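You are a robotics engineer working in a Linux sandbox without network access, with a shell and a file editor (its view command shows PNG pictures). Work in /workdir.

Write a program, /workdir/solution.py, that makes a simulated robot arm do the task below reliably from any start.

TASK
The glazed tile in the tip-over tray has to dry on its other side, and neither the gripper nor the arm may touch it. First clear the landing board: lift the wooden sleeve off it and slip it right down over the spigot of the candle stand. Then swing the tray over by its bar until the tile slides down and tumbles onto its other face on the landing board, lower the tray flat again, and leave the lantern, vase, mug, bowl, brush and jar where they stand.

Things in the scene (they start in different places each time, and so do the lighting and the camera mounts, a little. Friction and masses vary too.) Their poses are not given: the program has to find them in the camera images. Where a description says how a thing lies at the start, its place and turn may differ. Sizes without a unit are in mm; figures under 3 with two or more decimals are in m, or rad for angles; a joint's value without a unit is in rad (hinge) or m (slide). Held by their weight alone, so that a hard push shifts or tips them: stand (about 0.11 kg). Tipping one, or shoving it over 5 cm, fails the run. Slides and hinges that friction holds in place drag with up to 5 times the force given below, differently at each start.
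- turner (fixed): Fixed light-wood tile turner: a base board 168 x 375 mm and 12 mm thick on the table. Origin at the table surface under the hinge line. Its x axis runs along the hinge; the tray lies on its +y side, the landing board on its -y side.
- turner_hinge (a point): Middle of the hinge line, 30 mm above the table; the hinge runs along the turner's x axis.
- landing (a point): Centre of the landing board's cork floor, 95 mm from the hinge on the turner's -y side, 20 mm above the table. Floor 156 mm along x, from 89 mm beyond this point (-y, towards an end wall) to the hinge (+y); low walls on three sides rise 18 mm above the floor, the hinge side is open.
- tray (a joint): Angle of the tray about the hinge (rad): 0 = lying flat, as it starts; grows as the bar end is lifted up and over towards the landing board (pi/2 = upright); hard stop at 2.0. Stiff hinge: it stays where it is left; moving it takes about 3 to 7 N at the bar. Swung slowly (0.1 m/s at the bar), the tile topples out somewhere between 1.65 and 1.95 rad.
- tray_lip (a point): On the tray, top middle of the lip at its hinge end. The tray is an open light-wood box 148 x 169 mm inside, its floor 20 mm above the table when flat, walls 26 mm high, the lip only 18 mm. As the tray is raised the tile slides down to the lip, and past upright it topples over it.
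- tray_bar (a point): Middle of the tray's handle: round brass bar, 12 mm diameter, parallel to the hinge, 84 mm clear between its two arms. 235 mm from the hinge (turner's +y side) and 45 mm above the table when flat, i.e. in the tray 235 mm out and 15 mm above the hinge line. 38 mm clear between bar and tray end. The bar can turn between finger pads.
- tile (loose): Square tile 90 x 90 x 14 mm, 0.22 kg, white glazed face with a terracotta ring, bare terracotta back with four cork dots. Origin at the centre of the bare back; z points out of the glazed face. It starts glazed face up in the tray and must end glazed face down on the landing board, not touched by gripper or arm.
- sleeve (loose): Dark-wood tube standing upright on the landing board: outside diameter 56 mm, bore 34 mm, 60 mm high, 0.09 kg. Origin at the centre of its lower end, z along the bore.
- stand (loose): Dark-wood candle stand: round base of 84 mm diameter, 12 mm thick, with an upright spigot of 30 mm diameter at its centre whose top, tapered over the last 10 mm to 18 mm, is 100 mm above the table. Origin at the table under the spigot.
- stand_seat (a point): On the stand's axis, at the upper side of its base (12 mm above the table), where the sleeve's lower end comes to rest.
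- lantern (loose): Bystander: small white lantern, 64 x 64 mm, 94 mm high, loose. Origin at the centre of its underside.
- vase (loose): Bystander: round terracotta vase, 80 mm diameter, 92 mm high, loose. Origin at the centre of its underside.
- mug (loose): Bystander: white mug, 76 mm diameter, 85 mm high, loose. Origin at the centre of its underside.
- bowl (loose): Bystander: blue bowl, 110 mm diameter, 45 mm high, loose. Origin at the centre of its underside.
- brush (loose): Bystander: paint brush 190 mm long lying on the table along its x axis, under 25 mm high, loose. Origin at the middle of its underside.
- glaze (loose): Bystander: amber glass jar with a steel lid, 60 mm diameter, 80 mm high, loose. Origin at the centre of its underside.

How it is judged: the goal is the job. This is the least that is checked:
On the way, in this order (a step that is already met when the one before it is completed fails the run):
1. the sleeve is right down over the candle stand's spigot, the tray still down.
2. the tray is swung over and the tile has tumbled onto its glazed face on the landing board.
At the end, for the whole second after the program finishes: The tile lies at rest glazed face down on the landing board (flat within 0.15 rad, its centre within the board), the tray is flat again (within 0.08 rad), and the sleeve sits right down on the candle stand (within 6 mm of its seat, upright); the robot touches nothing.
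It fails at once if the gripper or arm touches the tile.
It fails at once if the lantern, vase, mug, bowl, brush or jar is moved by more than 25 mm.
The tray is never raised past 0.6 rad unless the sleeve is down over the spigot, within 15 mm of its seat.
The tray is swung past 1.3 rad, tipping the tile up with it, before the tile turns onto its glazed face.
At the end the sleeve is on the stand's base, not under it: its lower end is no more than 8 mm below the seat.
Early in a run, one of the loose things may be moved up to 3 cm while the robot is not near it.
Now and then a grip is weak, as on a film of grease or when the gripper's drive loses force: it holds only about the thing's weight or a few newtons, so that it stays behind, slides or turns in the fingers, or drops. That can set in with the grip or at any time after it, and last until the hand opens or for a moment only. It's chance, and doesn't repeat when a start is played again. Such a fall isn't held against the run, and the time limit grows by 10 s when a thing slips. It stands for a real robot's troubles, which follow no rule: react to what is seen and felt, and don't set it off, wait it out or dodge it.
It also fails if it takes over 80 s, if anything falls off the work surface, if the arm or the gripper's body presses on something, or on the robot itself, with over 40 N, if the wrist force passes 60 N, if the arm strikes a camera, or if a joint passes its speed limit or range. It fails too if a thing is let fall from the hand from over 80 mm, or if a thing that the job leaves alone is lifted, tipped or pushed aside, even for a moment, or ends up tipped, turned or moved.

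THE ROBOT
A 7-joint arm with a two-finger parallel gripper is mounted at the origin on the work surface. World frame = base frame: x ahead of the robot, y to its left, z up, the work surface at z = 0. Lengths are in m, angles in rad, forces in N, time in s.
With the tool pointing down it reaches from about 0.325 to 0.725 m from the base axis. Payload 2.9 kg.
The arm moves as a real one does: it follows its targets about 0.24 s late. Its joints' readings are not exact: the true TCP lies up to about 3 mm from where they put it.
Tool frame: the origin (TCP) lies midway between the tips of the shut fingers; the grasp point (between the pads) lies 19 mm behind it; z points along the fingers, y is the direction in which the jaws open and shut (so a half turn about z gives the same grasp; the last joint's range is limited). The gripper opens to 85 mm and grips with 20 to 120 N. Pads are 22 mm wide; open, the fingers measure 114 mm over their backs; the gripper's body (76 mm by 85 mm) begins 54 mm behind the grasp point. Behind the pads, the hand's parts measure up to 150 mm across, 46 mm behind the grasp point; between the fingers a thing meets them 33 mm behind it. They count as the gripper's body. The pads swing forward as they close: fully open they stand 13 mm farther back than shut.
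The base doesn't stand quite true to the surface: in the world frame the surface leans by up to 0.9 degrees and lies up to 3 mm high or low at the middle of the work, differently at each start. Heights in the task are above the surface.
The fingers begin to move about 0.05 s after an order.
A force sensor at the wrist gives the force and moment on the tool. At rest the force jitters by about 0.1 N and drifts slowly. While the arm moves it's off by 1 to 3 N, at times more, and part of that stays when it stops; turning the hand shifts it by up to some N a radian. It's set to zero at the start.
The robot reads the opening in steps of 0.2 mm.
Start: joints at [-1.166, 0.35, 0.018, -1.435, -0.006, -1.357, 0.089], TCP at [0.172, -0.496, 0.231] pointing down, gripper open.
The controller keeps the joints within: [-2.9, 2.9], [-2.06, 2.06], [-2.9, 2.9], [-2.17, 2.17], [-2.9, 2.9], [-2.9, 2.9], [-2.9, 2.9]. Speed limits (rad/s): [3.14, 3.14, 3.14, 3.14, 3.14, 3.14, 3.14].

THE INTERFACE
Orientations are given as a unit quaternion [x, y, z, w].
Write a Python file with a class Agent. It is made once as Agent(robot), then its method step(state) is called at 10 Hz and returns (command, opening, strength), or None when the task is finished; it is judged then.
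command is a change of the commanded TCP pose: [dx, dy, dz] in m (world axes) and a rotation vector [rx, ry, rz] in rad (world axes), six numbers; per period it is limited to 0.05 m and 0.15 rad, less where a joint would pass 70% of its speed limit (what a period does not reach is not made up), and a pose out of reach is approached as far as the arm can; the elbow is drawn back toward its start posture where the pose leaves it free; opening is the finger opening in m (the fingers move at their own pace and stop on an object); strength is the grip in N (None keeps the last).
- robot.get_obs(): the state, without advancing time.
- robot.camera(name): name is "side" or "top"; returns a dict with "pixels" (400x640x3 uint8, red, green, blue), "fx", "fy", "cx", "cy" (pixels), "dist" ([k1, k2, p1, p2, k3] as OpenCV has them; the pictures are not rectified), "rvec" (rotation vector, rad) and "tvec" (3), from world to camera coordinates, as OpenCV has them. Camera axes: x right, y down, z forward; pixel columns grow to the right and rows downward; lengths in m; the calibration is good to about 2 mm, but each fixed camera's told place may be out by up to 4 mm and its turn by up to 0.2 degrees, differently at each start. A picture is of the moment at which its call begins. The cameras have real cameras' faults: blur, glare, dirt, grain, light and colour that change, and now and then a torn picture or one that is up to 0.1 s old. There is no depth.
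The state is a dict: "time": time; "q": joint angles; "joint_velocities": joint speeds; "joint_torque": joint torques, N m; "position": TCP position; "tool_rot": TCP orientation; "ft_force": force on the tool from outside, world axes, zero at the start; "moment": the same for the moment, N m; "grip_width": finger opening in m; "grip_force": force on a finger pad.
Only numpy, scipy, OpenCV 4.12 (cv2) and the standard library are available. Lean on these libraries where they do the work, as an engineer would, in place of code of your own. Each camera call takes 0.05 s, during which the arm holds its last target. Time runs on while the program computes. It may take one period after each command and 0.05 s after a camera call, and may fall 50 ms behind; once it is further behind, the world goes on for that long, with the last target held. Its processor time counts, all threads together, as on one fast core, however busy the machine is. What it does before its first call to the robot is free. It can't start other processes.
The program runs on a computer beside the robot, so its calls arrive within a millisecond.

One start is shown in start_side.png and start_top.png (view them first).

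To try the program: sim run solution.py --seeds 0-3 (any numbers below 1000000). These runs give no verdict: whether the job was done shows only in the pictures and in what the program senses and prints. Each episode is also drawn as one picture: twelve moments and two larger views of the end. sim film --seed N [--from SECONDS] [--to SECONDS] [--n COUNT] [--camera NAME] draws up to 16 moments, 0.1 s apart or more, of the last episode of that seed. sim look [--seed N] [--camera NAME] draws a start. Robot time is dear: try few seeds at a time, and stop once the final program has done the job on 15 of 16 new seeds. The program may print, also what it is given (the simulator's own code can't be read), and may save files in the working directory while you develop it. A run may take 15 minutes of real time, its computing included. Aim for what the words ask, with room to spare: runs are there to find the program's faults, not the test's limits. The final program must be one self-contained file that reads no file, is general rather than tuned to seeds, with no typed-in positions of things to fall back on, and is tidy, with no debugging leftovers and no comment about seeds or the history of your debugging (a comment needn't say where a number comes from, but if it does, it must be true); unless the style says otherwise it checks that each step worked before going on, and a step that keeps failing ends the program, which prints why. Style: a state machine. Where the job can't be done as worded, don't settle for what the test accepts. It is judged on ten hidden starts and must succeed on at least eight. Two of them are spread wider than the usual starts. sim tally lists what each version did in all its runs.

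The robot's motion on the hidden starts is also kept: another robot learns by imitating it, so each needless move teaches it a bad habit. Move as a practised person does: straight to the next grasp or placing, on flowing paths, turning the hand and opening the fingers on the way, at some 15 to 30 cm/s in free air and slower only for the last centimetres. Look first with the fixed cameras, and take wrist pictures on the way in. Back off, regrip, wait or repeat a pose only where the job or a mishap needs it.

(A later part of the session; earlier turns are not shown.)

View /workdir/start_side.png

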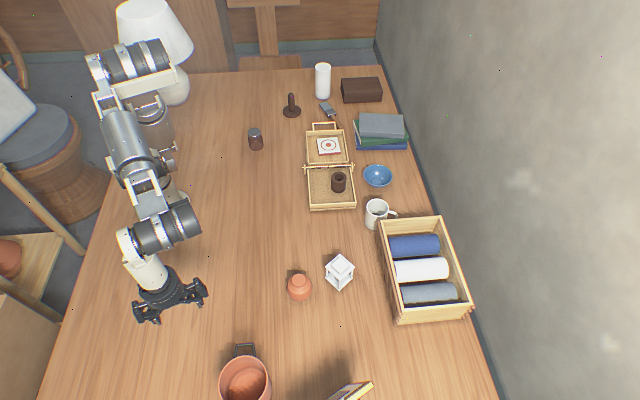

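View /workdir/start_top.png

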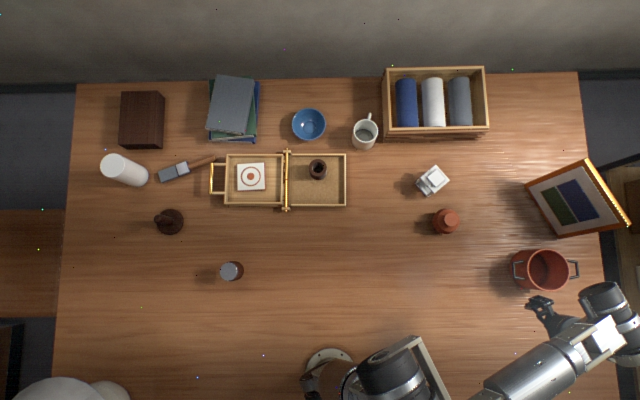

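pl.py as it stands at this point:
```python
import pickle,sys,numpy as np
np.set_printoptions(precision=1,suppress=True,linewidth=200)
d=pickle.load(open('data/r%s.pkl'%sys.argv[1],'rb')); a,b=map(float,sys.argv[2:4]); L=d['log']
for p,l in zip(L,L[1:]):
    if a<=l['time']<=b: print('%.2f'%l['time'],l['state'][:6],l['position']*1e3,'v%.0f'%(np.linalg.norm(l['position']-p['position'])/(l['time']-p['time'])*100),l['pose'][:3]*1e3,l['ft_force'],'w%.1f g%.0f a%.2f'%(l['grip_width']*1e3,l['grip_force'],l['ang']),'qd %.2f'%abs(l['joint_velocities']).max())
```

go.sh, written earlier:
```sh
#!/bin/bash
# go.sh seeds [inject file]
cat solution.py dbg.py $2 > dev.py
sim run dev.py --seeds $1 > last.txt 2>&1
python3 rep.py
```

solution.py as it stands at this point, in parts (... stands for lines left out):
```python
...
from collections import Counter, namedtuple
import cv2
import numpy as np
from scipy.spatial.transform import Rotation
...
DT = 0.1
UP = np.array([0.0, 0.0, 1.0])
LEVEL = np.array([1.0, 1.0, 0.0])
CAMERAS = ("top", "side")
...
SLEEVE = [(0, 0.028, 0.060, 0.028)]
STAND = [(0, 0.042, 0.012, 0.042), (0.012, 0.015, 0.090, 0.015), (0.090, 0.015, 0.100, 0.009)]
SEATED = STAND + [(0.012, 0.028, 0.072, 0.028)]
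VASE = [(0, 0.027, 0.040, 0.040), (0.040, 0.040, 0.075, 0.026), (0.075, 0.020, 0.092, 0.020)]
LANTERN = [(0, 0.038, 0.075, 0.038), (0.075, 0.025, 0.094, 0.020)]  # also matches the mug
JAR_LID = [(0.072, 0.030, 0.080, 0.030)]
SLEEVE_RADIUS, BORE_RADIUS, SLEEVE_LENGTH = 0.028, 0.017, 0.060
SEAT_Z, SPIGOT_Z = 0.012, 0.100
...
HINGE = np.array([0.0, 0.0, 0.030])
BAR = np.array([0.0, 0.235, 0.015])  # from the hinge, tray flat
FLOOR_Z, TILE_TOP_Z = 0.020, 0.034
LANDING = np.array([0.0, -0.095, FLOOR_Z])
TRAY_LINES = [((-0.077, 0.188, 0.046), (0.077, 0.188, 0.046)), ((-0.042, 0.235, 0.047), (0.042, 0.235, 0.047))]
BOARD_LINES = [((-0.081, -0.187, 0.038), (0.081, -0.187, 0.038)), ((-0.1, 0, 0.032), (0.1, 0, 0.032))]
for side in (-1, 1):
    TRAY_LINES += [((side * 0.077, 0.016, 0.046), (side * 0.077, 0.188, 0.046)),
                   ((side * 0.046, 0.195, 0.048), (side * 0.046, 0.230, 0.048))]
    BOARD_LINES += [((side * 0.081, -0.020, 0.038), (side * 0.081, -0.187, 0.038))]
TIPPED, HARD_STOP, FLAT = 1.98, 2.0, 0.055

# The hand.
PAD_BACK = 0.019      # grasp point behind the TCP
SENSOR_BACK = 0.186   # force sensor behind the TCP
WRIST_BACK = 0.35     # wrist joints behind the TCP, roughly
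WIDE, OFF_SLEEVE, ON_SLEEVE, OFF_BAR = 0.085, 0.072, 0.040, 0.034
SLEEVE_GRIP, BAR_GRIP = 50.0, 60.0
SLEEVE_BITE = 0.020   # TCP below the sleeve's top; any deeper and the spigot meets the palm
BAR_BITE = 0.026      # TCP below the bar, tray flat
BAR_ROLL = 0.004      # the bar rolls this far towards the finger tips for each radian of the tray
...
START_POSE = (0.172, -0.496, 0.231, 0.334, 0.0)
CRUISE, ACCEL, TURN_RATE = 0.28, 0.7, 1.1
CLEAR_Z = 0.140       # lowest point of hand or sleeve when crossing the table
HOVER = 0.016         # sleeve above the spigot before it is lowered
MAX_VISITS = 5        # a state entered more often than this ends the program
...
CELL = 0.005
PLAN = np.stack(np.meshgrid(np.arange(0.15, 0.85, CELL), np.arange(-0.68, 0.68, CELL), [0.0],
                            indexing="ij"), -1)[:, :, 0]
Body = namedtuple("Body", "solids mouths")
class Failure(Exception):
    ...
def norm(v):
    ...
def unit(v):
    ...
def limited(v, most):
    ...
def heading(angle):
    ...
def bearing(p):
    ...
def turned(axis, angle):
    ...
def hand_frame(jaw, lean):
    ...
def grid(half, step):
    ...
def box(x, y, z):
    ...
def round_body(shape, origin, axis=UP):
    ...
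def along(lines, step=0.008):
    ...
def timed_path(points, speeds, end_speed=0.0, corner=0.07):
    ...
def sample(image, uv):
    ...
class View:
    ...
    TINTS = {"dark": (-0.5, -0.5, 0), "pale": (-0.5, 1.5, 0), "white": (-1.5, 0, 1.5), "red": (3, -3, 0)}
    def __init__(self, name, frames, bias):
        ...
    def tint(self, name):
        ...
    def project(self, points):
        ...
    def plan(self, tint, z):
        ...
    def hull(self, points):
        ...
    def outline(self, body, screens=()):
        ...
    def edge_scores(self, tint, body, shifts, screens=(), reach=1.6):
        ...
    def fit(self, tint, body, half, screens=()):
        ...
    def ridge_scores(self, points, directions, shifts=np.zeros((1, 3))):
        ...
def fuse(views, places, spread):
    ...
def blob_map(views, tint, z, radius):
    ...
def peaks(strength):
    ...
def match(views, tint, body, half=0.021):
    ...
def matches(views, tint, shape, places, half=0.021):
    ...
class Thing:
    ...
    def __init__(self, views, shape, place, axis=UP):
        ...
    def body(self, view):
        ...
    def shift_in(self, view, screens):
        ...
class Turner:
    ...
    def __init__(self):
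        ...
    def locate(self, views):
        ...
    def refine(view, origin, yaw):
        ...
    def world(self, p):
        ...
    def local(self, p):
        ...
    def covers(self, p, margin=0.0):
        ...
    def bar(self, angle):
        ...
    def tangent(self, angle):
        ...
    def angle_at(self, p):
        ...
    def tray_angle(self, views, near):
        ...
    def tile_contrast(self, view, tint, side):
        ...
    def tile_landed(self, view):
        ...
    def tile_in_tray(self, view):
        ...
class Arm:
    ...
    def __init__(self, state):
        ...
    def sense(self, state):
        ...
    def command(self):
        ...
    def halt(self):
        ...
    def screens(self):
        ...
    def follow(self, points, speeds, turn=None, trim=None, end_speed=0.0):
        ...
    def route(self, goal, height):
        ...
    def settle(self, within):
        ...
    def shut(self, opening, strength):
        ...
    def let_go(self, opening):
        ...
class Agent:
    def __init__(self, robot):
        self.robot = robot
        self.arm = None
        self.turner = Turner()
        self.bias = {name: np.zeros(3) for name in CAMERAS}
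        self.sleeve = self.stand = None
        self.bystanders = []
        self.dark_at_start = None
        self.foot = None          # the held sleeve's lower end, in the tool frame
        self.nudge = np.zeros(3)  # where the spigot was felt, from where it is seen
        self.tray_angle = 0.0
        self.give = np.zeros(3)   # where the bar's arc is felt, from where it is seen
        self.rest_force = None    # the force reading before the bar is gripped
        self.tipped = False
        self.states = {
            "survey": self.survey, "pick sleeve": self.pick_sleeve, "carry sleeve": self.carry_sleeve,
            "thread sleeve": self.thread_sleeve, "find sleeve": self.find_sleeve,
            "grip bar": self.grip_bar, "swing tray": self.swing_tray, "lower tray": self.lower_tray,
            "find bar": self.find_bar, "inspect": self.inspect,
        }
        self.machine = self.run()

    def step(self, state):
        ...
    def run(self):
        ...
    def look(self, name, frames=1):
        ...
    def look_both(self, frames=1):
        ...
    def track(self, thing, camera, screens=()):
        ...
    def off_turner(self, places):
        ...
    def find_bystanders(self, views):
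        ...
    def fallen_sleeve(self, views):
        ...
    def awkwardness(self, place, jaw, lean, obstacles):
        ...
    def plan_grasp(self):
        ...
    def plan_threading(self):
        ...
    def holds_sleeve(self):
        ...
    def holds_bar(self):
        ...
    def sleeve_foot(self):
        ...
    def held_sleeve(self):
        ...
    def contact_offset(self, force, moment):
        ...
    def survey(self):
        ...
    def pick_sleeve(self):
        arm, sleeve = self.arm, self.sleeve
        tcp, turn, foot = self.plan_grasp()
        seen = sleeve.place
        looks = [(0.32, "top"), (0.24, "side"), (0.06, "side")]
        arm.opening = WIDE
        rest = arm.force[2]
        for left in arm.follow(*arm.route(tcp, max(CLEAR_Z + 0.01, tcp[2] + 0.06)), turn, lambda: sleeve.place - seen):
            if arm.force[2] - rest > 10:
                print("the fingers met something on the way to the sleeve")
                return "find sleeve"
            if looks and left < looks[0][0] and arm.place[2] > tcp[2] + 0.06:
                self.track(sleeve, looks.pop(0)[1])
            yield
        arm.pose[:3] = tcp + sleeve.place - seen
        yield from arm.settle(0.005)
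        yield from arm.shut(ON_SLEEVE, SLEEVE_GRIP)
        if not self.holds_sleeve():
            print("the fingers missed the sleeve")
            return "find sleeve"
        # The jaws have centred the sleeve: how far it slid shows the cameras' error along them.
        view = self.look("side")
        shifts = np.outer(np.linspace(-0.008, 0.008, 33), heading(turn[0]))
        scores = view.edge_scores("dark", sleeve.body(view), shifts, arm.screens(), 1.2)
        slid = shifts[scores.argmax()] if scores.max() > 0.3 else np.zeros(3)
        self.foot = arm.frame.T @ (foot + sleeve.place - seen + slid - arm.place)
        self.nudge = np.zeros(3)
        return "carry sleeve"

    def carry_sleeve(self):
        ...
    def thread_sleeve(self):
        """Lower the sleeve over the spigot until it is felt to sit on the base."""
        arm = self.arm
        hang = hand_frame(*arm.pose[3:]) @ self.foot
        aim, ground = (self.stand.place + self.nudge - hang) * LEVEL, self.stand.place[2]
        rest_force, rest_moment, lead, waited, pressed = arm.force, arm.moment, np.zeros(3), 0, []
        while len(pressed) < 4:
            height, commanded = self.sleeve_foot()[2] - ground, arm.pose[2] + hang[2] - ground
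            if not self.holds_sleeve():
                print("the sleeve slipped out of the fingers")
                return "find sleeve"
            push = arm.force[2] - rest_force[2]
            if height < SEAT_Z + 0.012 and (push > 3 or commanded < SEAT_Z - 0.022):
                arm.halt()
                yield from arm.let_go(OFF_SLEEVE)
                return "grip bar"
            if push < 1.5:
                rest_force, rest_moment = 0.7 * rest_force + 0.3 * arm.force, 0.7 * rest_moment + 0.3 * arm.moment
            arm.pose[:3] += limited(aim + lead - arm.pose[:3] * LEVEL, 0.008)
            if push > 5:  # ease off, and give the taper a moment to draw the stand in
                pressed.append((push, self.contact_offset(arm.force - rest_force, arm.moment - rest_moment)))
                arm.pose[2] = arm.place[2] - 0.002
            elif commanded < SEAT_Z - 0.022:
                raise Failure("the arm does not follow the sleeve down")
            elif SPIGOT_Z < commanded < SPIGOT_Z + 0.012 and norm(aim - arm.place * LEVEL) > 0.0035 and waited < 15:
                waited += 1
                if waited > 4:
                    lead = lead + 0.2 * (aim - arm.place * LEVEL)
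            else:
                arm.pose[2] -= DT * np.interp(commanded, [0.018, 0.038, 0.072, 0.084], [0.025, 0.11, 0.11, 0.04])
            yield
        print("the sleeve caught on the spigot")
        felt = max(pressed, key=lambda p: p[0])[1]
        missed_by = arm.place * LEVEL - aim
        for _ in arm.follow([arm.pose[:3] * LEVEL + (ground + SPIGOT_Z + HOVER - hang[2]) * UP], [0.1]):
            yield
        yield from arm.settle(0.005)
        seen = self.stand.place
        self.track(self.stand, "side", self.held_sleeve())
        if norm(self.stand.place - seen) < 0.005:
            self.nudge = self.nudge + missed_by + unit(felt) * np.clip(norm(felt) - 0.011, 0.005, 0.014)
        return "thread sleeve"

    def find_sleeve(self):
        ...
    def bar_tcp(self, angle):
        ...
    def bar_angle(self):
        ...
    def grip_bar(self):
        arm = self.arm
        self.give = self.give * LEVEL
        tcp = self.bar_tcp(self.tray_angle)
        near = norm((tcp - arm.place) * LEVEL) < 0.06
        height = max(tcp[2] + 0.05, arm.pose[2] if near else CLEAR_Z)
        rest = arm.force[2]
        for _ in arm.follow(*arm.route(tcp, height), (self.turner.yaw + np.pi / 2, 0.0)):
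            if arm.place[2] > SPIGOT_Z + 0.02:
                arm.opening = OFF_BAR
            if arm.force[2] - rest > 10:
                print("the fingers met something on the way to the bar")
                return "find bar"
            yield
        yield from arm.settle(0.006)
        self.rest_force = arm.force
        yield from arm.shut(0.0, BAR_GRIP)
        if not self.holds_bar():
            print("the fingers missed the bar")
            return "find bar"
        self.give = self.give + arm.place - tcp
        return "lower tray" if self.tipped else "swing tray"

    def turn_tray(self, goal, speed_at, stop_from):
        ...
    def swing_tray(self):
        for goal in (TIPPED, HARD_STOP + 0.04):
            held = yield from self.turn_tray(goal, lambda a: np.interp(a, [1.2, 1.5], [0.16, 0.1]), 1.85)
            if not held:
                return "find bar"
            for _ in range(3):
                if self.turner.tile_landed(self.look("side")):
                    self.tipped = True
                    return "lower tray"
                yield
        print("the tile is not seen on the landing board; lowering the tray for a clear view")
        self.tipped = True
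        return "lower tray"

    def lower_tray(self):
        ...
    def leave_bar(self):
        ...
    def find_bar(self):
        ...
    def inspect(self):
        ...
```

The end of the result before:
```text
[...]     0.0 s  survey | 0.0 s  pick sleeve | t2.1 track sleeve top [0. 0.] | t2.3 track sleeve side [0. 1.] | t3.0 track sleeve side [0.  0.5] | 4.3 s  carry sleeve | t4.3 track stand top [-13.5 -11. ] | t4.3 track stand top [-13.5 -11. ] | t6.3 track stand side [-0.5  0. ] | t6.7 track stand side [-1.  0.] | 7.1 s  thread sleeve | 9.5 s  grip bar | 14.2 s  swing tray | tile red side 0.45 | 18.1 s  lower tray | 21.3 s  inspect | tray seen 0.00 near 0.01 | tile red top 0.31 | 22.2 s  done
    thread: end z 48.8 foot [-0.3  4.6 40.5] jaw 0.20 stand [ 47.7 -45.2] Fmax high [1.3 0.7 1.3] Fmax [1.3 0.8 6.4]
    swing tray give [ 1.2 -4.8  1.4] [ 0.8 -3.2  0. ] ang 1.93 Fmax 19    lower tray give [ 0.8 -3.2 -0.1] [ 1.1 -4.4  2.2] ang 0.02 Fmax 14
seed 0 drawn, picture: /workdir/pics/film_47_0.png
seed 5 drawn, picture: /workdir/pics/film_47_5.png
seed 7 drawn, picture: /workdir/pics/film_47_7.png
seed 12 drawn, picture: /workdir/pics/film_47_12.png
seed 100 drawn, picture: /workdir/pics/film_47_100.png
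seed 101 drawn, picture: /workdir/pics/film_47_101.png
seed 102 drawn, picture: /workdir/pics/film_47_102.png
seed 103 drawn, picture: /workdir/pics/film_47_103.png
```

```bash
cd /workdir; cat > p5.py <<'E'
exec(open('ed.py').read())
rep("[0.018, 0.038, 0.072, 0.084], [0.025, 0.11, 0.11, 0.04]","[0.024, 0.048, 0.072, 0.084], [0.025, 0.11, 0.11, 0.04]")
rep("TIPPED, HARD_STOP, FLAT = 1.98, 2.0, 0.055","HARD_STOP, FLAT = 2.0, 0.055")
rep("        for goal in (TIPPED, HARD_STOP + 0.04):\n","        for goal in (HARD_STOP - 0.005, HARD_STOP + 0.06):  # the tray trails the command a little\n")
open('solution.py','w').write(s)
E
python3 p5.py
cat > inj1.py <<'E'
_I={}
def INJECT(s,st,state,o):
    k=int(s.turner.origin[0]*1e5)%7 if s.turner.origin is not None else 0
    _I.setdefault(state,st['time']); dt=st['time']-_I[state]
    if state=='carry sleeve' and 1.0+.08*k<dt<1.3+.08*k: return o[0],.085,o[2]
    if state==('swing tray' if k%2 else 'lower tray') and .6+.3*k<dt<.9+.3*k: return o[0],.03,o[2]
    return o
_fs=_A.fallen_sleeve
def _fs2(s,v):
    r=_fs(s,v); _TXT.append('   fallen %s'%(r and (r.place*1e3,r.axis,r.least),)); return r
_A.fallen_sleeve=_fs2
E
./go.sh 104-109 inj1.py
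```

```text
seed 104: ran (29.97 s, 0.47 s of it while the program computed)
  peaks : {'wrist_N': 33.71, 'joint_speed': 0.37}
    0.0 s  survey | 0.0 s  pick sleeve | t1.5 track sleeve top [ 0. -1.] | t1.8 track sleeve side [-0.5  0.5] | t2.5 track sleeve side [0.  0.5] | 3.7 s  carry sleeve | t3.7 track stand top [-21.5 -14.5] | t3.7 track stand top [-21. -14.] | the sleeve slipped out of the fingers | 5.0 s  find sleeve | fallen (array([ 454. , -272.8,   46.9]), array([-0.9,  0.3,  0. ]), {'top': 0.3, 'side': np.float32(0.3895695)}) | fallen (array([ 454. , -272.9,   46.6]), array([-0.9,  0.3,  0. ]), {'top': 0.3, 'side': np.float32(0.39527145)}) | 8.6 s  pick sleeve | t10.6 track sleeve top [ 4.5 33. ] | t10.6 track sleeve top [ 5.  32.5] | t10.9 track sleeve side [ -5.  -32.5] | t10.9 track sleeve side [ -5.  -32.5] | t11.6 track sleeve side [0. 0.] | 12.9 s  carry sleeve | t12.9 track stand top [-0.5 -0.5] | t14.0 track stand side [0.5 1. ] | t15.2 track stand side [0. 1.] | 16.1 s  thread sleeve | the sleeve caught on the spigot | t18.0 track stand side None | 18.0 s  thread sleeve | the sleeve caught on the spigot | t20.2 track stand side None | 20.2 s  thread sleeve | the sleeve caught on the spigot | t22.9 track stand side None | 22.9 s  thread sleeve | the sleeve caught on the spigot | t25.6 track stand side None | 25.6 s  thread sleeve | the sleeve caught on the spigot | t28.5 track stand side None | 28.5 s  stopped: 'thread sleeve' keeps failing
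    thread: end z 90.1 foot [-28.   -3.1  22.2] jaw 2.07 stand [ 54.  -44.1] Fmax high [ 2.3  2.3 15. ] Fmax [ 8.3  4.7 36.4]

seed 105: stopped at 42.54 s: the program stopped with an error, or used up its computing time (42.54 s, 1.24 s of it while the program computed)
  peaks : {'wrist_N': 35.77, 'joint_speed': 0.74}
      File "/workdir/dev.py", line 956, in step
    OSError: [Errno 27] File too large
seed 106: ran (28.46 s, 0.16 s of it while the program computed)
  peaks : {'wrist_N': 23.24, 'joint_speed': 0.62}
    0.0 s  survey | 0.0 s  pick sleeve | t1.3 track sleeve top [0.5 0. ] | t1.5 track sleeve side [ 0.  -0.5] | t2.2 track sleeve side [0.  0.5] | 3.5 s  carry sleeve | t3.5 track stand top [ 26.5 -10. ] | t3.5 track stand top [ 26.5 -10. ] | the sleeve slipped out of the fingers | 4.2 s  find sleeve | t5.2 track sleeve side [-3.5 -0.5] | t5.2 track sleeve side [-3.5 -0.5] | 5.2 s  pick sleeve | t5.2 track sleeve top None | t5.4 track sleeve side [0. 0.] | t5.6 track sleeve side [0. 0.] | 6.9 s  carry sleeve | t6.9 track stand top [-1.5  1. ] | t9.0 track stand side None | t9.6 track stand side [0. 0.] | 9.9 s  thread sleeve | 12.3 s  grip bar | 16.1 s  swing tray | tile red side 0.61 | 20.1 s  lower tray | the bar slipped out of the fingers | 22.8 s  find bar | tray seen 0.25 near 0.28 | 23.7 s  grip bar | 25.1 s  lower tray | 26.1 s  inspect | tray seen 0.00 near -0.00 | tile red top 0.58 | 27.0 s  done
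    thread: end z 54.4 foot [-0.7  0.4 41.1] jaw 0.20 stand [50.9 32.5] Fmax high [1.2 0.8 1. ] Fmax [ 2.   0.9 12.3]
    swing tray give [-0.4  5.6  1.8] [-0.4  5.6 -1.6] ang 1.97 Fmax 22    lower tray give [-0.4  5.7 -1.7] [0.  5.2 1. ] ang 0.02 Fmax 14
seed 107: stopped at 32.61 s: the force at the wrist passed 60 N (32.61 s, 0.69 s of it while the program computed)
  peaks : {'wrist_N': 64.79, 'joint_speed': 0.67}
seed 108: ran (36.68 s, 0.28 s of it while the program computed)
  peaks : {'wrist_N': 21.17, 'joint_speed': 0.56}
    0.0 s  survey | 0.0 s  pick sleeve | t1.9 track sleeve top [0.  0.5] | t2.2 track sleeve side [0.  0.5] | t2.9 track sleeve side [ 0.  -0.5] | 4.1 s  carry sleeve | t4.1 track stand top [-20.5 -11. ] | t4.1 track stand top [-20.5 -11. ] | the sleeve slipped out of the fingers | 5.6 s  find sleeve | fallen (array([ 546.6, -272.2,   25.9]), array([0.9, 0.3, 0. ]), {'top': np.float32(0.34294733), 'side': np.float32(0.42028433)}) | fallen (array([ 546.5, -271.8,   26.4]), array([0.9, 0.3, 0. ]), {'top': np.float32(0.34431508), 'side': np.float32(0.42135364)}) | 9.0 s  pick sleeve | t11.2 track sleeve top [0.5 0. ] | t11.5 track sleeve side [ 0.  -0.5] | t12.1 track sleeve side [0. 0.] | 13.6 s  carry sleeve | t13.6 track stand top [-0.5  0.5] | t13.8 track stand side [0. 0.] | t15.9 track stand side [0.  0.5] | 17.7 s  thread sleeve | 20.1 s  grip bar | 24.5 s  swing tray | the bar slipped out of the fingers | 26.3 s  find bar | tray seen 1.03 near 0.91 | 27.1 s  grip bar | 28.5 s  swing tray | tile red side 0.65 | 31.0 s  lower tray | 34.3 s  inspect | tray seen 0.01 near 0.00 | tile red top 0.61 | 35.2 s  done
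    thread: end z 41.1 foot [-26.2   3.2  18.7] jaw 0.07 stand [ 46.4 -31.1] Fmax high [1.6 0.7 1.1] Fmax [1.6 1.  5.4]
    swing tray give [-0.   2.3  1.3] [-1.5  2.8 -2.2] ang 1.96 Fmax 16    lower tray give [-1.5  2.8 -2.3] [-1.5  2.2 -2.2] ang 0.02 Fmax 21
seed 109: ran (39.14 s, 0.34 s of it while the program computed)
  peaks : {'wrist_N': 21.44, 'joint_speed': 0.68}
    0.0 s  survey | 0.0 s  pick sleeve | t1.5 track sleeve top [-0.5  0.5] | t1.8 track sleeve side [-0.5  0.5] | t2.4 track sleeve side [ 0.  -0.5] | 3.8 s  carry sleeve | t3.8 track stand top [1.5 2. ] | t5.2 track stand side [-15.5  -7.5] | t5.2 track stand side [-15.5  -7.5] | the sleeve slipped out of the fingers | 5.5 s  find sleeve | fallen (array([ 507.7, -361.4,   32.8]), array([0.8, 0.6, 0. ]), {'top': 0.3, 'side': np.float32(0.3149641)}) | fallen None | fallen (array([ 507.7, -361.2,   32.6]), array([0.8, 0.6, 0. ]), {'top': 0.3, 'side': np.float32(0.3141025)}) | fallen (array([ 507.7, -361.2,   32.6]), array([0.8, 0.6, 0. ]), {'top': 0.3, 'side': np.float32(0.3126242)}) | 13.1 s  pick sleeve | t13.1 track sleeve top [0.5 0. ] | t14.4 track sleeve side [0.5 1.5] | t15.4 track sleeve side [-0.5  0. ] | 16.9 s  carry sleeve | t16.9 track stand top None | t17.1 track stand side None | t18.6 track stand side [11.  3.] | t18.6 track stand side [11.  3.] | 20.0 s  thread sleeve | 22.2 s  grip bar | 26.3 s  swing tray | tile red side 0.57 | 30.3 s  lower tray | the bar slipped out of the fingers | 32.3 s  find bar | tray seen 0.72 near 0.86 | 33.2 s  grip bar | 34.9 s  lower tray | 36.6 s  inspect | tray seen 0.00 near -0.03 | tile red top 0.45 | 37.6 s  done
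    thread: end z 52.5 foot [-27.3   0.2  21.1] jaw 2.57 stand [ 63.8 -31.7] Fmax high [0.4 0.7 1.3] Fmax [0.7 2.  7. ]
    swing tray give [1.3 6.5 1. ] [1.6 8.8 1.4] ang 1.98 Fmax 21    lower tray give [1.6 8.8 1.4] [3.1 5.6 0. ] ang -0.01 Fmax 22
seed 104 drawn, picture: /workdir/pics/film_53_104.png
seed 105 drawn, picture: /workdir/pics/film_53_105.png
seed 106 drawn, picture: /workdir/pics/film_53_106.png
seed 107 drawn, picture: /workdir/pics/film_53_107.png
seed 108 drawn, picture: /workdir/pics/film_53_108.png
seed 109 drawn, picture: /workdir/pics/film_53_109.png
```

View /workdir/pics/film_53_104.png

View /workdir/pics/film_53_105.png

View /workdir/pics/film_53_107.png

```bash
cd /workdir; rm data/cap_*; grep -A45 -E "seed 10[57]:" last.txt | cut -c1-120; python3 pl.py 104 12 21 | awk 'NR%2'
```

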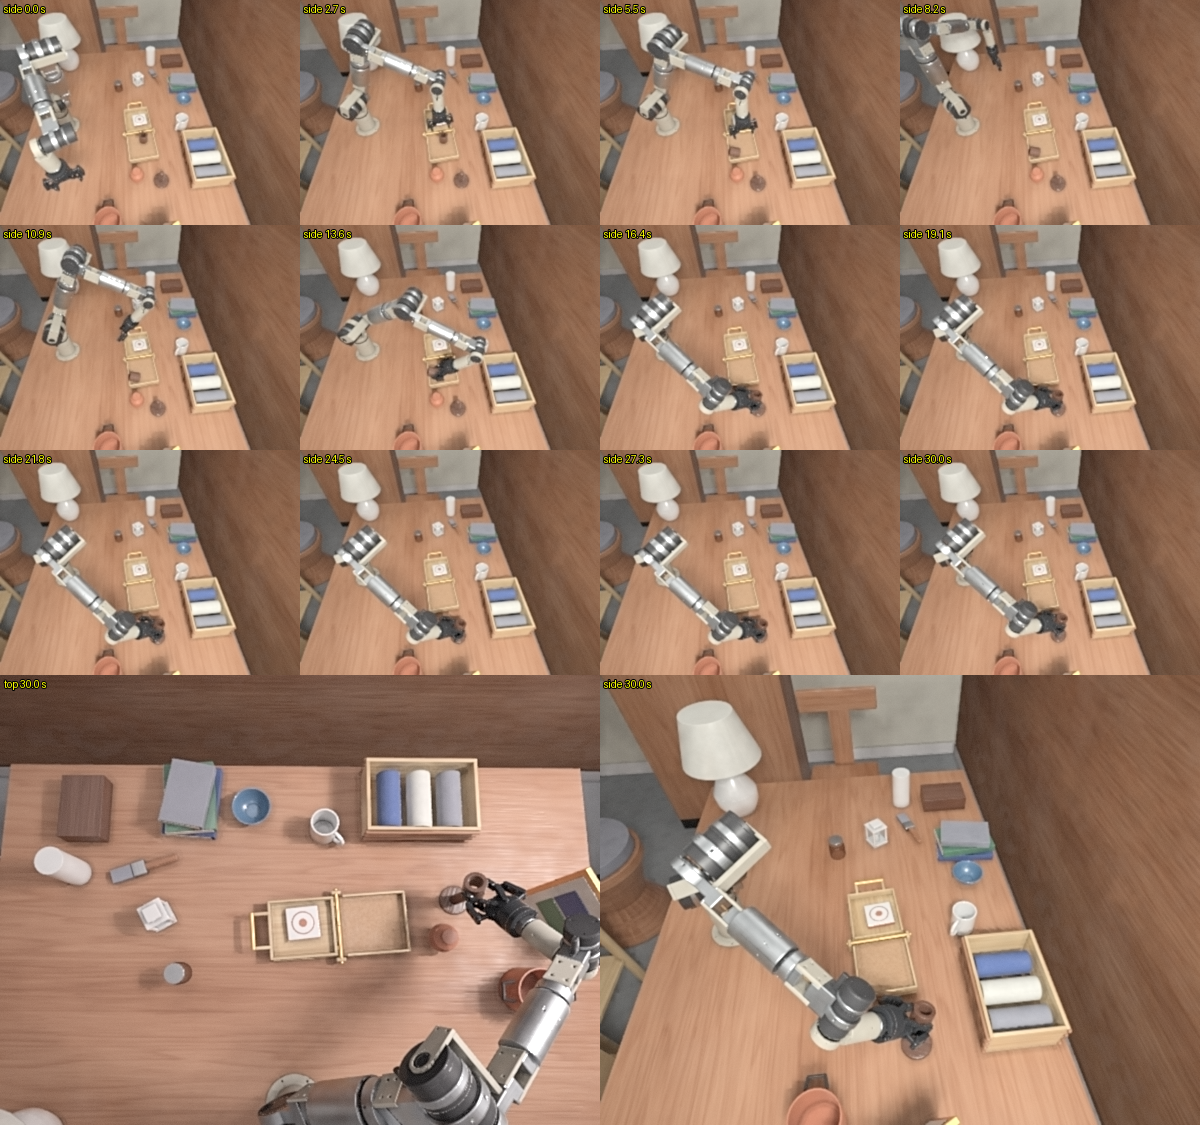

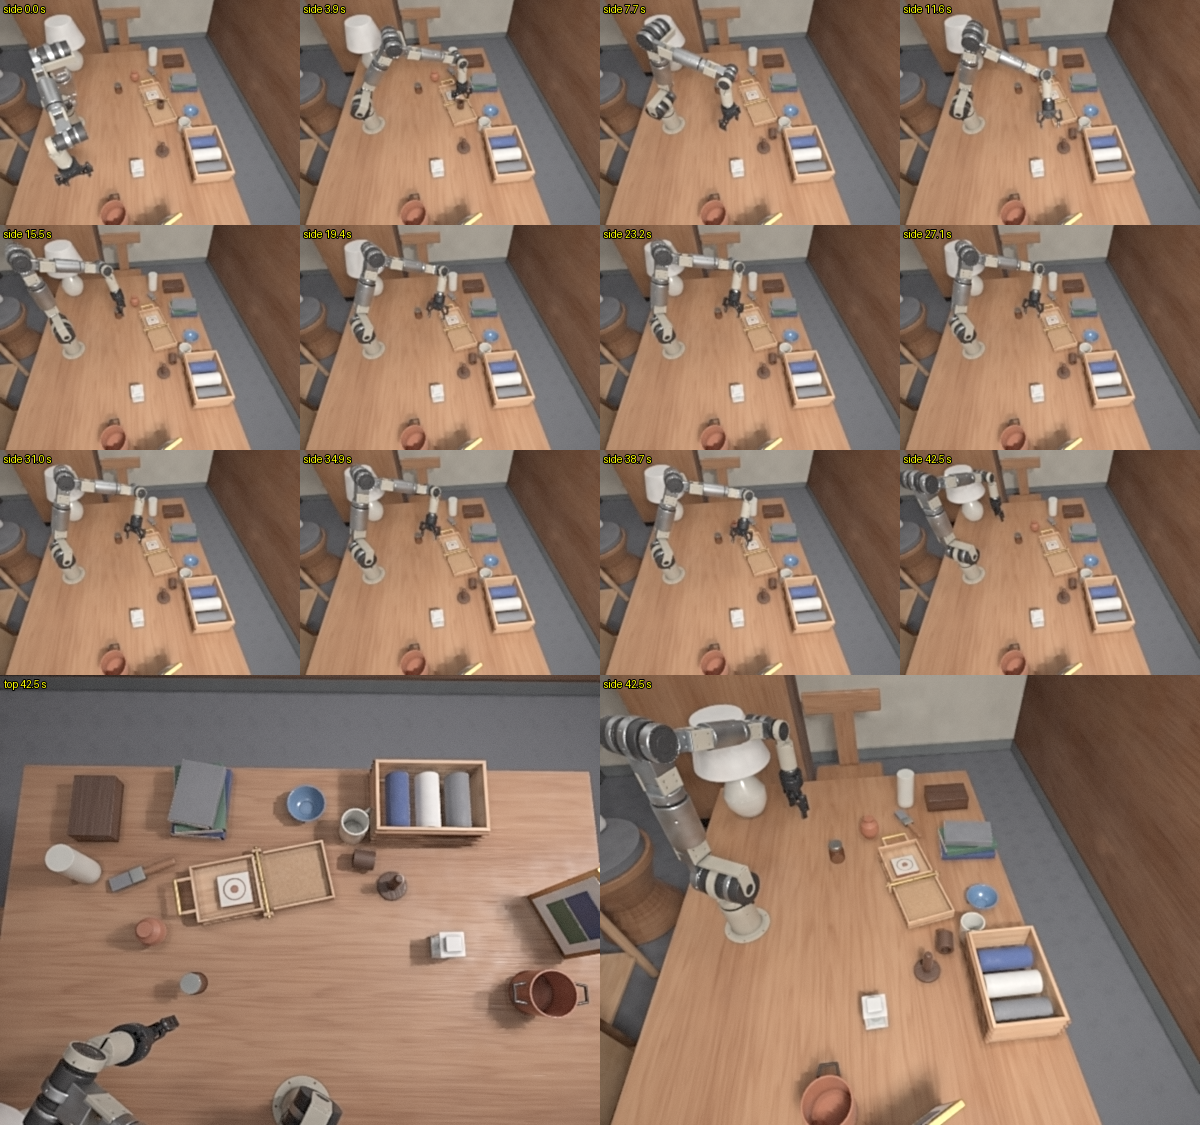

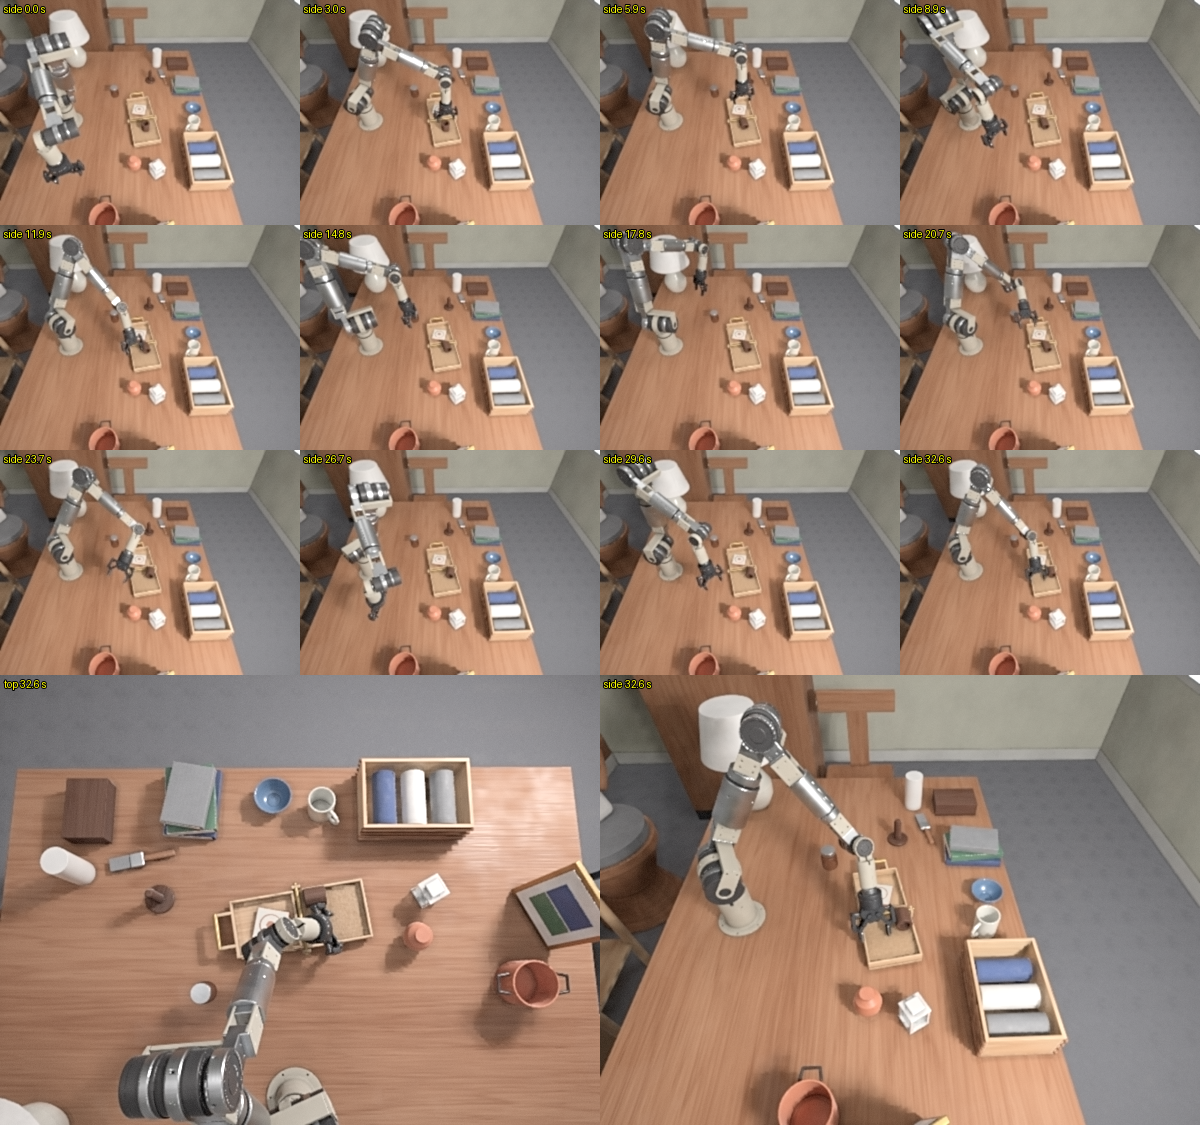

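```text
seed 105: stopped at 42.54 s: the program stopped with an error, or used up its computing time (42.54 s, 1.24 s of it wh
  peaks (forces smoothed over 0.04 s; joint_speed as a share of its limit): {'wrist_N': 35.77, 'joint_speed': 0.74}
  printed:
    Traceback (most recent call last):
      File "/workdir/dev.py", line 956, in step
        _pk.dump(dict(log=_LOG,pics=_PICS,txt=_TXT,bias=s.bias,tur=(s.turner.origin,s.turner.yaw),by=s.bystanders),open(
        ~~~~~~~~^^^^^^^^^^^^^^^^^^^^^^^^^^^^^^^^^^^^^^^^^^^^^^^^^^^^^^^^^^^^^^^^^^^^^^^^^^^^^^^^^^^^^^^^^^^^^^^^^^^^^^^^
    OSError: [Errno 27] File too large
      0.0 s  survey
      0.0 s  pick sleeve
      4.6 s  carry sleeve
    the sleeve slipped out of the fingers
      6.2 s  find sleeve
      9.4 s  pick sleeve
    the fingers met something on the way to the sleeve
     12.7 s  find sleeve
     17.3 s  pick sleeve
    the fingers met something on the way to the sleeve
     21.1 s  find sleeve
     25.2 s  pick sleeve
    the fingers met something on the way to the sleeve
     28.9 s  find sleeve
     33.1 s  pick sleeve
    the fingers met something on the way to the sleeve
     36.8 s  find sleeve
     42.1 s  stopped: 'pick sleeve' keeps failing
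seed 106: ran (28.46 s, 0.16 s of it while the program computed)
  peaks (forces smoothed over 0.04 s; joint_speed as a share of its limit): {'wrist_N': 23.24, 'joint_speed': 0.62}
  printed:
      0.0 s  survey
      0.0 s  pick sleeve
      3.5 s  carry sleeve
    the sleeve slipped out of the fingers
      4.2 s  find sleeve
      5.2 s  pick sleeve
      6.9 s  carry sleeve
      9.9 s  thread sleeve
     12.3 s  grip bar
     16.1 s  swing tray
     20.1 s  lower tray
    the bar slipped out of the fingers
     22.8 s  find bar
     23.7 s  grip bar
     25.1 s  lower tray
     26.1 s  inspect
     27.0 s  done
--
seed 107: stopped at 32.61 s: the force at the wrist passed 60 N (32.61 s, 0.69 s of it while the program computed)
  peaks (forces smoothed over 0.04 s; joint_speed as a share of its limit): {'wrist_N': 64.79, 'joint_speed': 0.67}
  printed:
      0.0 s  survey
      0.0 s  pick sleeve
      3.9 s  carry sleeve
    the sleeve slipped out of the fingers
      5.2 s  find sleeve
      7.9 s  pick sleeve
    the fingers missed the sleeve
     12.7 s  find sleeve
     18.2 s  pick sleeve
    the fingers met something on the way to the sleeve
     21.6 s  find sleeve
     27.8 s  pick sleeve
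seed 108: ran (36.68 s, 0.28 s of it while the program computed)
  peaks (forces smoothed over 0.04 s; joint_speed as a share of its limit): {'wrist_N': 21.17, 'joint_speed': 0.56}
  printed:
      0.0 s  survey
      0.0 s  pick sleeve
      4.1 s  carry sleeve
    the sleeve slipped out of the fingers
      5.6 s  find sleeve
      9.0 s  pick sleeve
     13.6 s  carry sleeve
     17.7 s  thread sleeve
     20.1 s  grip bar
     24.5 s  swing tray
    the bar slipped out of the fingers
     26.3 s  find bar
     27.1 s  grip bar
     28.5 s  swing tray
     31.0 s  lower tray
     34.3 s  inspect
     35.2 s  done
    data/cap_1799218818413375855.pkl
seed 109: ran (39.14 s, 0.34 s of it while the program computed)
  peaks (forces smoothed over 0.04 s; joint_speed as a share of its limit): {'wrist_N': 21.44, 'joint_speed': 0.68}
  printed:
      0.0 s  survey
      0.0 s  pick sleeve
      3.8 s  carry sleeve
    the sleeve slipped out of the fingers
      5.5 s  find sleeve
     13.1 s  pick sleeve
     16.9 s  carry sleeve
12.02 pick s [ 429.2 -262.8   95.9] v18 [ 429.8 -264.    51.6] [-1.7  0.3  0.1] w85.0 g0 a0.00 qd 0.25
12.22 pick s [ 431.  -263.9   67.9] v13 [ 429.8 -264.    41.2] [-0.4  1.  -0.4] w85.0 g0 a0.00 qd 0.18
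12.42 pick s [ 430.7 -263.3   50. ] v8 [ 429.8 -264.    41.2] [-0.2  0.6  0.2] w85.0 g0 a0.00 qd 0.09
12.62 pick s [ 431.  -262.6   43.5] v2 [ 429.8 -264.    41.2] [-0.2  0.3  0.1] w79.4 g0 a0.00 qd 0.06
12.82 pick s [ 431.5 -262.    42.6] v0 [ 429.8 -264.    41.2] [ 4.8  1.4 11.1] w59.0 g48 a0.00 qd 0.05
13.12 carry  [ 431.4 -262.    42.4] v0 [ 429.8 -264.    63.1] [ 7.7  0.6 13.9] w59.0 g48 a0.00 qd 0.03
13.32 carry  [ 431.  -262.    43.9] v2 [ 429.8 -264.   102.6] [ 0.  -0.  -2.6] w59.0 g48 a0.00 qd 0.13
13.52 carry  [ 428.1 -262.5   74.4] v18 [ 432.  -267.8  132.3] [-1.1 -0.  -2.2] w59.0 g48 a0.00 qd 0.31
13.72 carry  [ 430.3 -265.4  110.6] v17 [ 437.5 -276.3  151. ] [-0.3  0.6 -0.4] w59.0 g48 a0.00 qd 0.22
13.92 carry  [ 434.  -271.1  136.1] v12 [ 446.9 -290.8  164.4] [ 0.2  1.3 -1.9] w59.0 g48 a0.00 qd 0.21
14.17 carry  [ 444.  -285.   159.2] v11 [ 463.4 -315.8  171.6] [-0.2  1.2  0. ] w59.0 g48 a0.00 qd 0.31
14.37 carry  [ 454.2 -300.2  166.6] v12 [ 477.7 -337.9  171.9] [-0.6  0.5 -0.5] w59.0 g48 a0.00 qd 0.75
14.57 carry  [ 468.2 -323.6  171.4] v14 [ 492.1 -360.   171.9] [0.2 1.  0.5] w59.0 g48 a0.00 qd 0.93
14.77 carry  [ 482.6 -346.4  172.6] v13 [ 506.4 -382.2  171.9] [-0.8  1.2 -0.8] w59.0 g48 a0.00 qd 0.97
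14.97 carry  [ 497.1 -368.   172.8] v13 [ 519.8 -402.9  171.6] [-0.9  1.2 -0.9] w59.0 g48 a0.00 qd 0.99
15.17 carry  [ 509.8 -388.1  172.3] v12 [ 531.1 -420.2  170.4] [ 0.1  1.  -0.9] w59.0 g48 a0.00 qd 1.14
15.42 carry  [ 518.2 -415.5  175.2] v12 [ 541.2 -435.6  167.4] [-0.8  0.8  0.9] w59.0 g48 a0.00 qd 0.89
15.62 carry  [ 526.6 -429.1  169.5] v9 [ 544.9 -441.3  163.3] [ 0.3  1.2 -0.5] w59.0 g48 a0.00 qd 0.93
15.82 carry  [ 529.6 -445.5  165.9] v8 [ 545.  -441.5  157.1] [-0.9 -1.2 -1. ] w59.0 g48 a0.00 qd 0.59
16.02 carry  [ 532.7 -449.1  161.5] v3 [ 545.  -441.5  147.9] [-1.1  0.3 -0.2] w59.0 g48 a0.00 qd 0.31
16.22 thread [ 538.8 -445.3  154.4] v6 [ 545.  -441.5  139.9] [ 0.1  0.1 -0.6] w59.0 g48 a0.00 qd 0.11
16.42 thread [ 543.5 -443.8  147.2] v4 [ 545.  -441.5  135.9] [-0.7  0.6 -0.7] w59.0 g48 a0.00 qd 0.06
16.62 thread [ 544.9 -444.2  141.9] v3 [ 545.  -441.5  127.9] [-0.5 -0.  -0.3] w59.0 g48 a0.00 qd 0.04
16.82 thread [ 546.  -441.5  134.3] v4 [ 545.  -441.5  119.9] [-0.1  1.1 -0.6] w59.0 g48 a0.00 qd 0.05
17.02 thread [ 548.2 -441.4  131.4] v2 [ 545.  -441.5  129.4] [-2.8 -0.4 14.1] w59.0 g49 a0.00 qd 0.03
17.22 thread [ 548.2 -441.6  131.3] v0 [ 545.  -441.5  129.3] [-3.1  0.  13.4] w59.0 g49 a0.00 qd 0.01
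17.42 thread [ 548.  -441.6  131.3] v0 [ 545.  -441.5  142.1] [-2.4 -1.1 13.7] w59.0 g49 a0.00 qd 0.01
17.62 thread [ 547.2 -441.1  131.4] v1 [ 545.  -441.5  147.9] [ 0.1 -0.5  5.2] w59.0 g48 a0.00 qd 0.10
17.82 thread [ 545.8 -438.7  138.2] v6 [ 545.  -441.5  147.9] [-0.7  0.6 -0.8] w59.0 g48 a0.00 qd 0.07
18.02 thread [ 545.6 -440.3  145.4] v3 [ 548.7 -436.6  143.9] [-0.   0.3 -0.6] w59.0 g48 a0.00 qd 0.02
18.27 thread [ 545.3 -441.1  147.2] v0 [ 548.7 -436.6  139.9] [-0.9  0.6 -0.4] w59.0 g48 a0.00 qd 0.04
18.47 thread [ 548.  -439.2  144.6] v3 [ 548.7 -436.6  135.9] [-0.3  0.  -0.5] w59.0 g48 a0.00 qd 0.04
18.67 thread [ 549.  -437.3  142.4] v1 [ 548.7 -436.6  127.9] [ 0.1  0.4 -0.7] w59.0 g48 a0.00 qd 0.04
18.87 thread [ 549.  -436.9  135.6] v5 [ 548.7 -436.6  119.9] [-0.4  0.5 -0.2] w59.0 g48 a0.00 qd 0.06
19.07 thread [ 550.2 -435.7  130.1] v2 [ 548.7 -436.6  128.1] [0.1 1.7 5.2] w59.0 g48 a0.00 qd 0.05
19.27 thread [ 553.1 -430.9  128.2] v3 [ 548.7 -436.6  120.1] [1.2 2.5 2.4] w59.0 g48 a0.00 qd 0.03
19.47 thread [ 553.2 -432.2  127.3] v2 [ 548.7 -436.6  125.3] [0.1 2.3 6.3] w59.0 g48 a0.00 qd 0.02
19.67 thread [ 548.4 -437.7  123.6] v4 [ 548.7 -436.6  138.1] [ 0.1  0.7 -0.2] w59.0 g48 a0.00 qd 0.04
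19.87 thread [ 544.6 -438.2  123.9] v2 [ 548.7 -436.6  147.9] [-0.6  0.  -1.6] w59.0 g48 a0.00 qd 0.11
20.07 thread [ 546.5 -438.1  138.7] v8 [ 548.7 -436.6  147.9] [-0.4  0.5 -0.6] w59.0 g48 a0.00 qd 0.07
20.32 thread [ 548.6 -436.7  146.4] v2 [ 556.2 -439.   139.9] [-0.   1.  -0.3] w59.0 g48 a0.00 qd 0.04
20.52 thread [ 553.5 -438.1  148.8] v3 [ 556.2 -439.   135.9] [-0.2  0.3  0.1] w59.0 g48 a0.00 qd 0.07
20.72 thread [ 556.8 -436.6  141.8] v4 [ 556.2 -439.   127.9] [-0.4  0.5 -0.6] w59.0 g48 a0.00 qd 0.06
20.92 thread [ 558.9 -437.3  135. ] v3 [ 556.2 -439.   119.9] [-0.5  0.2 -0.8] w59.0 g48 a0.00 qd 0.05
```

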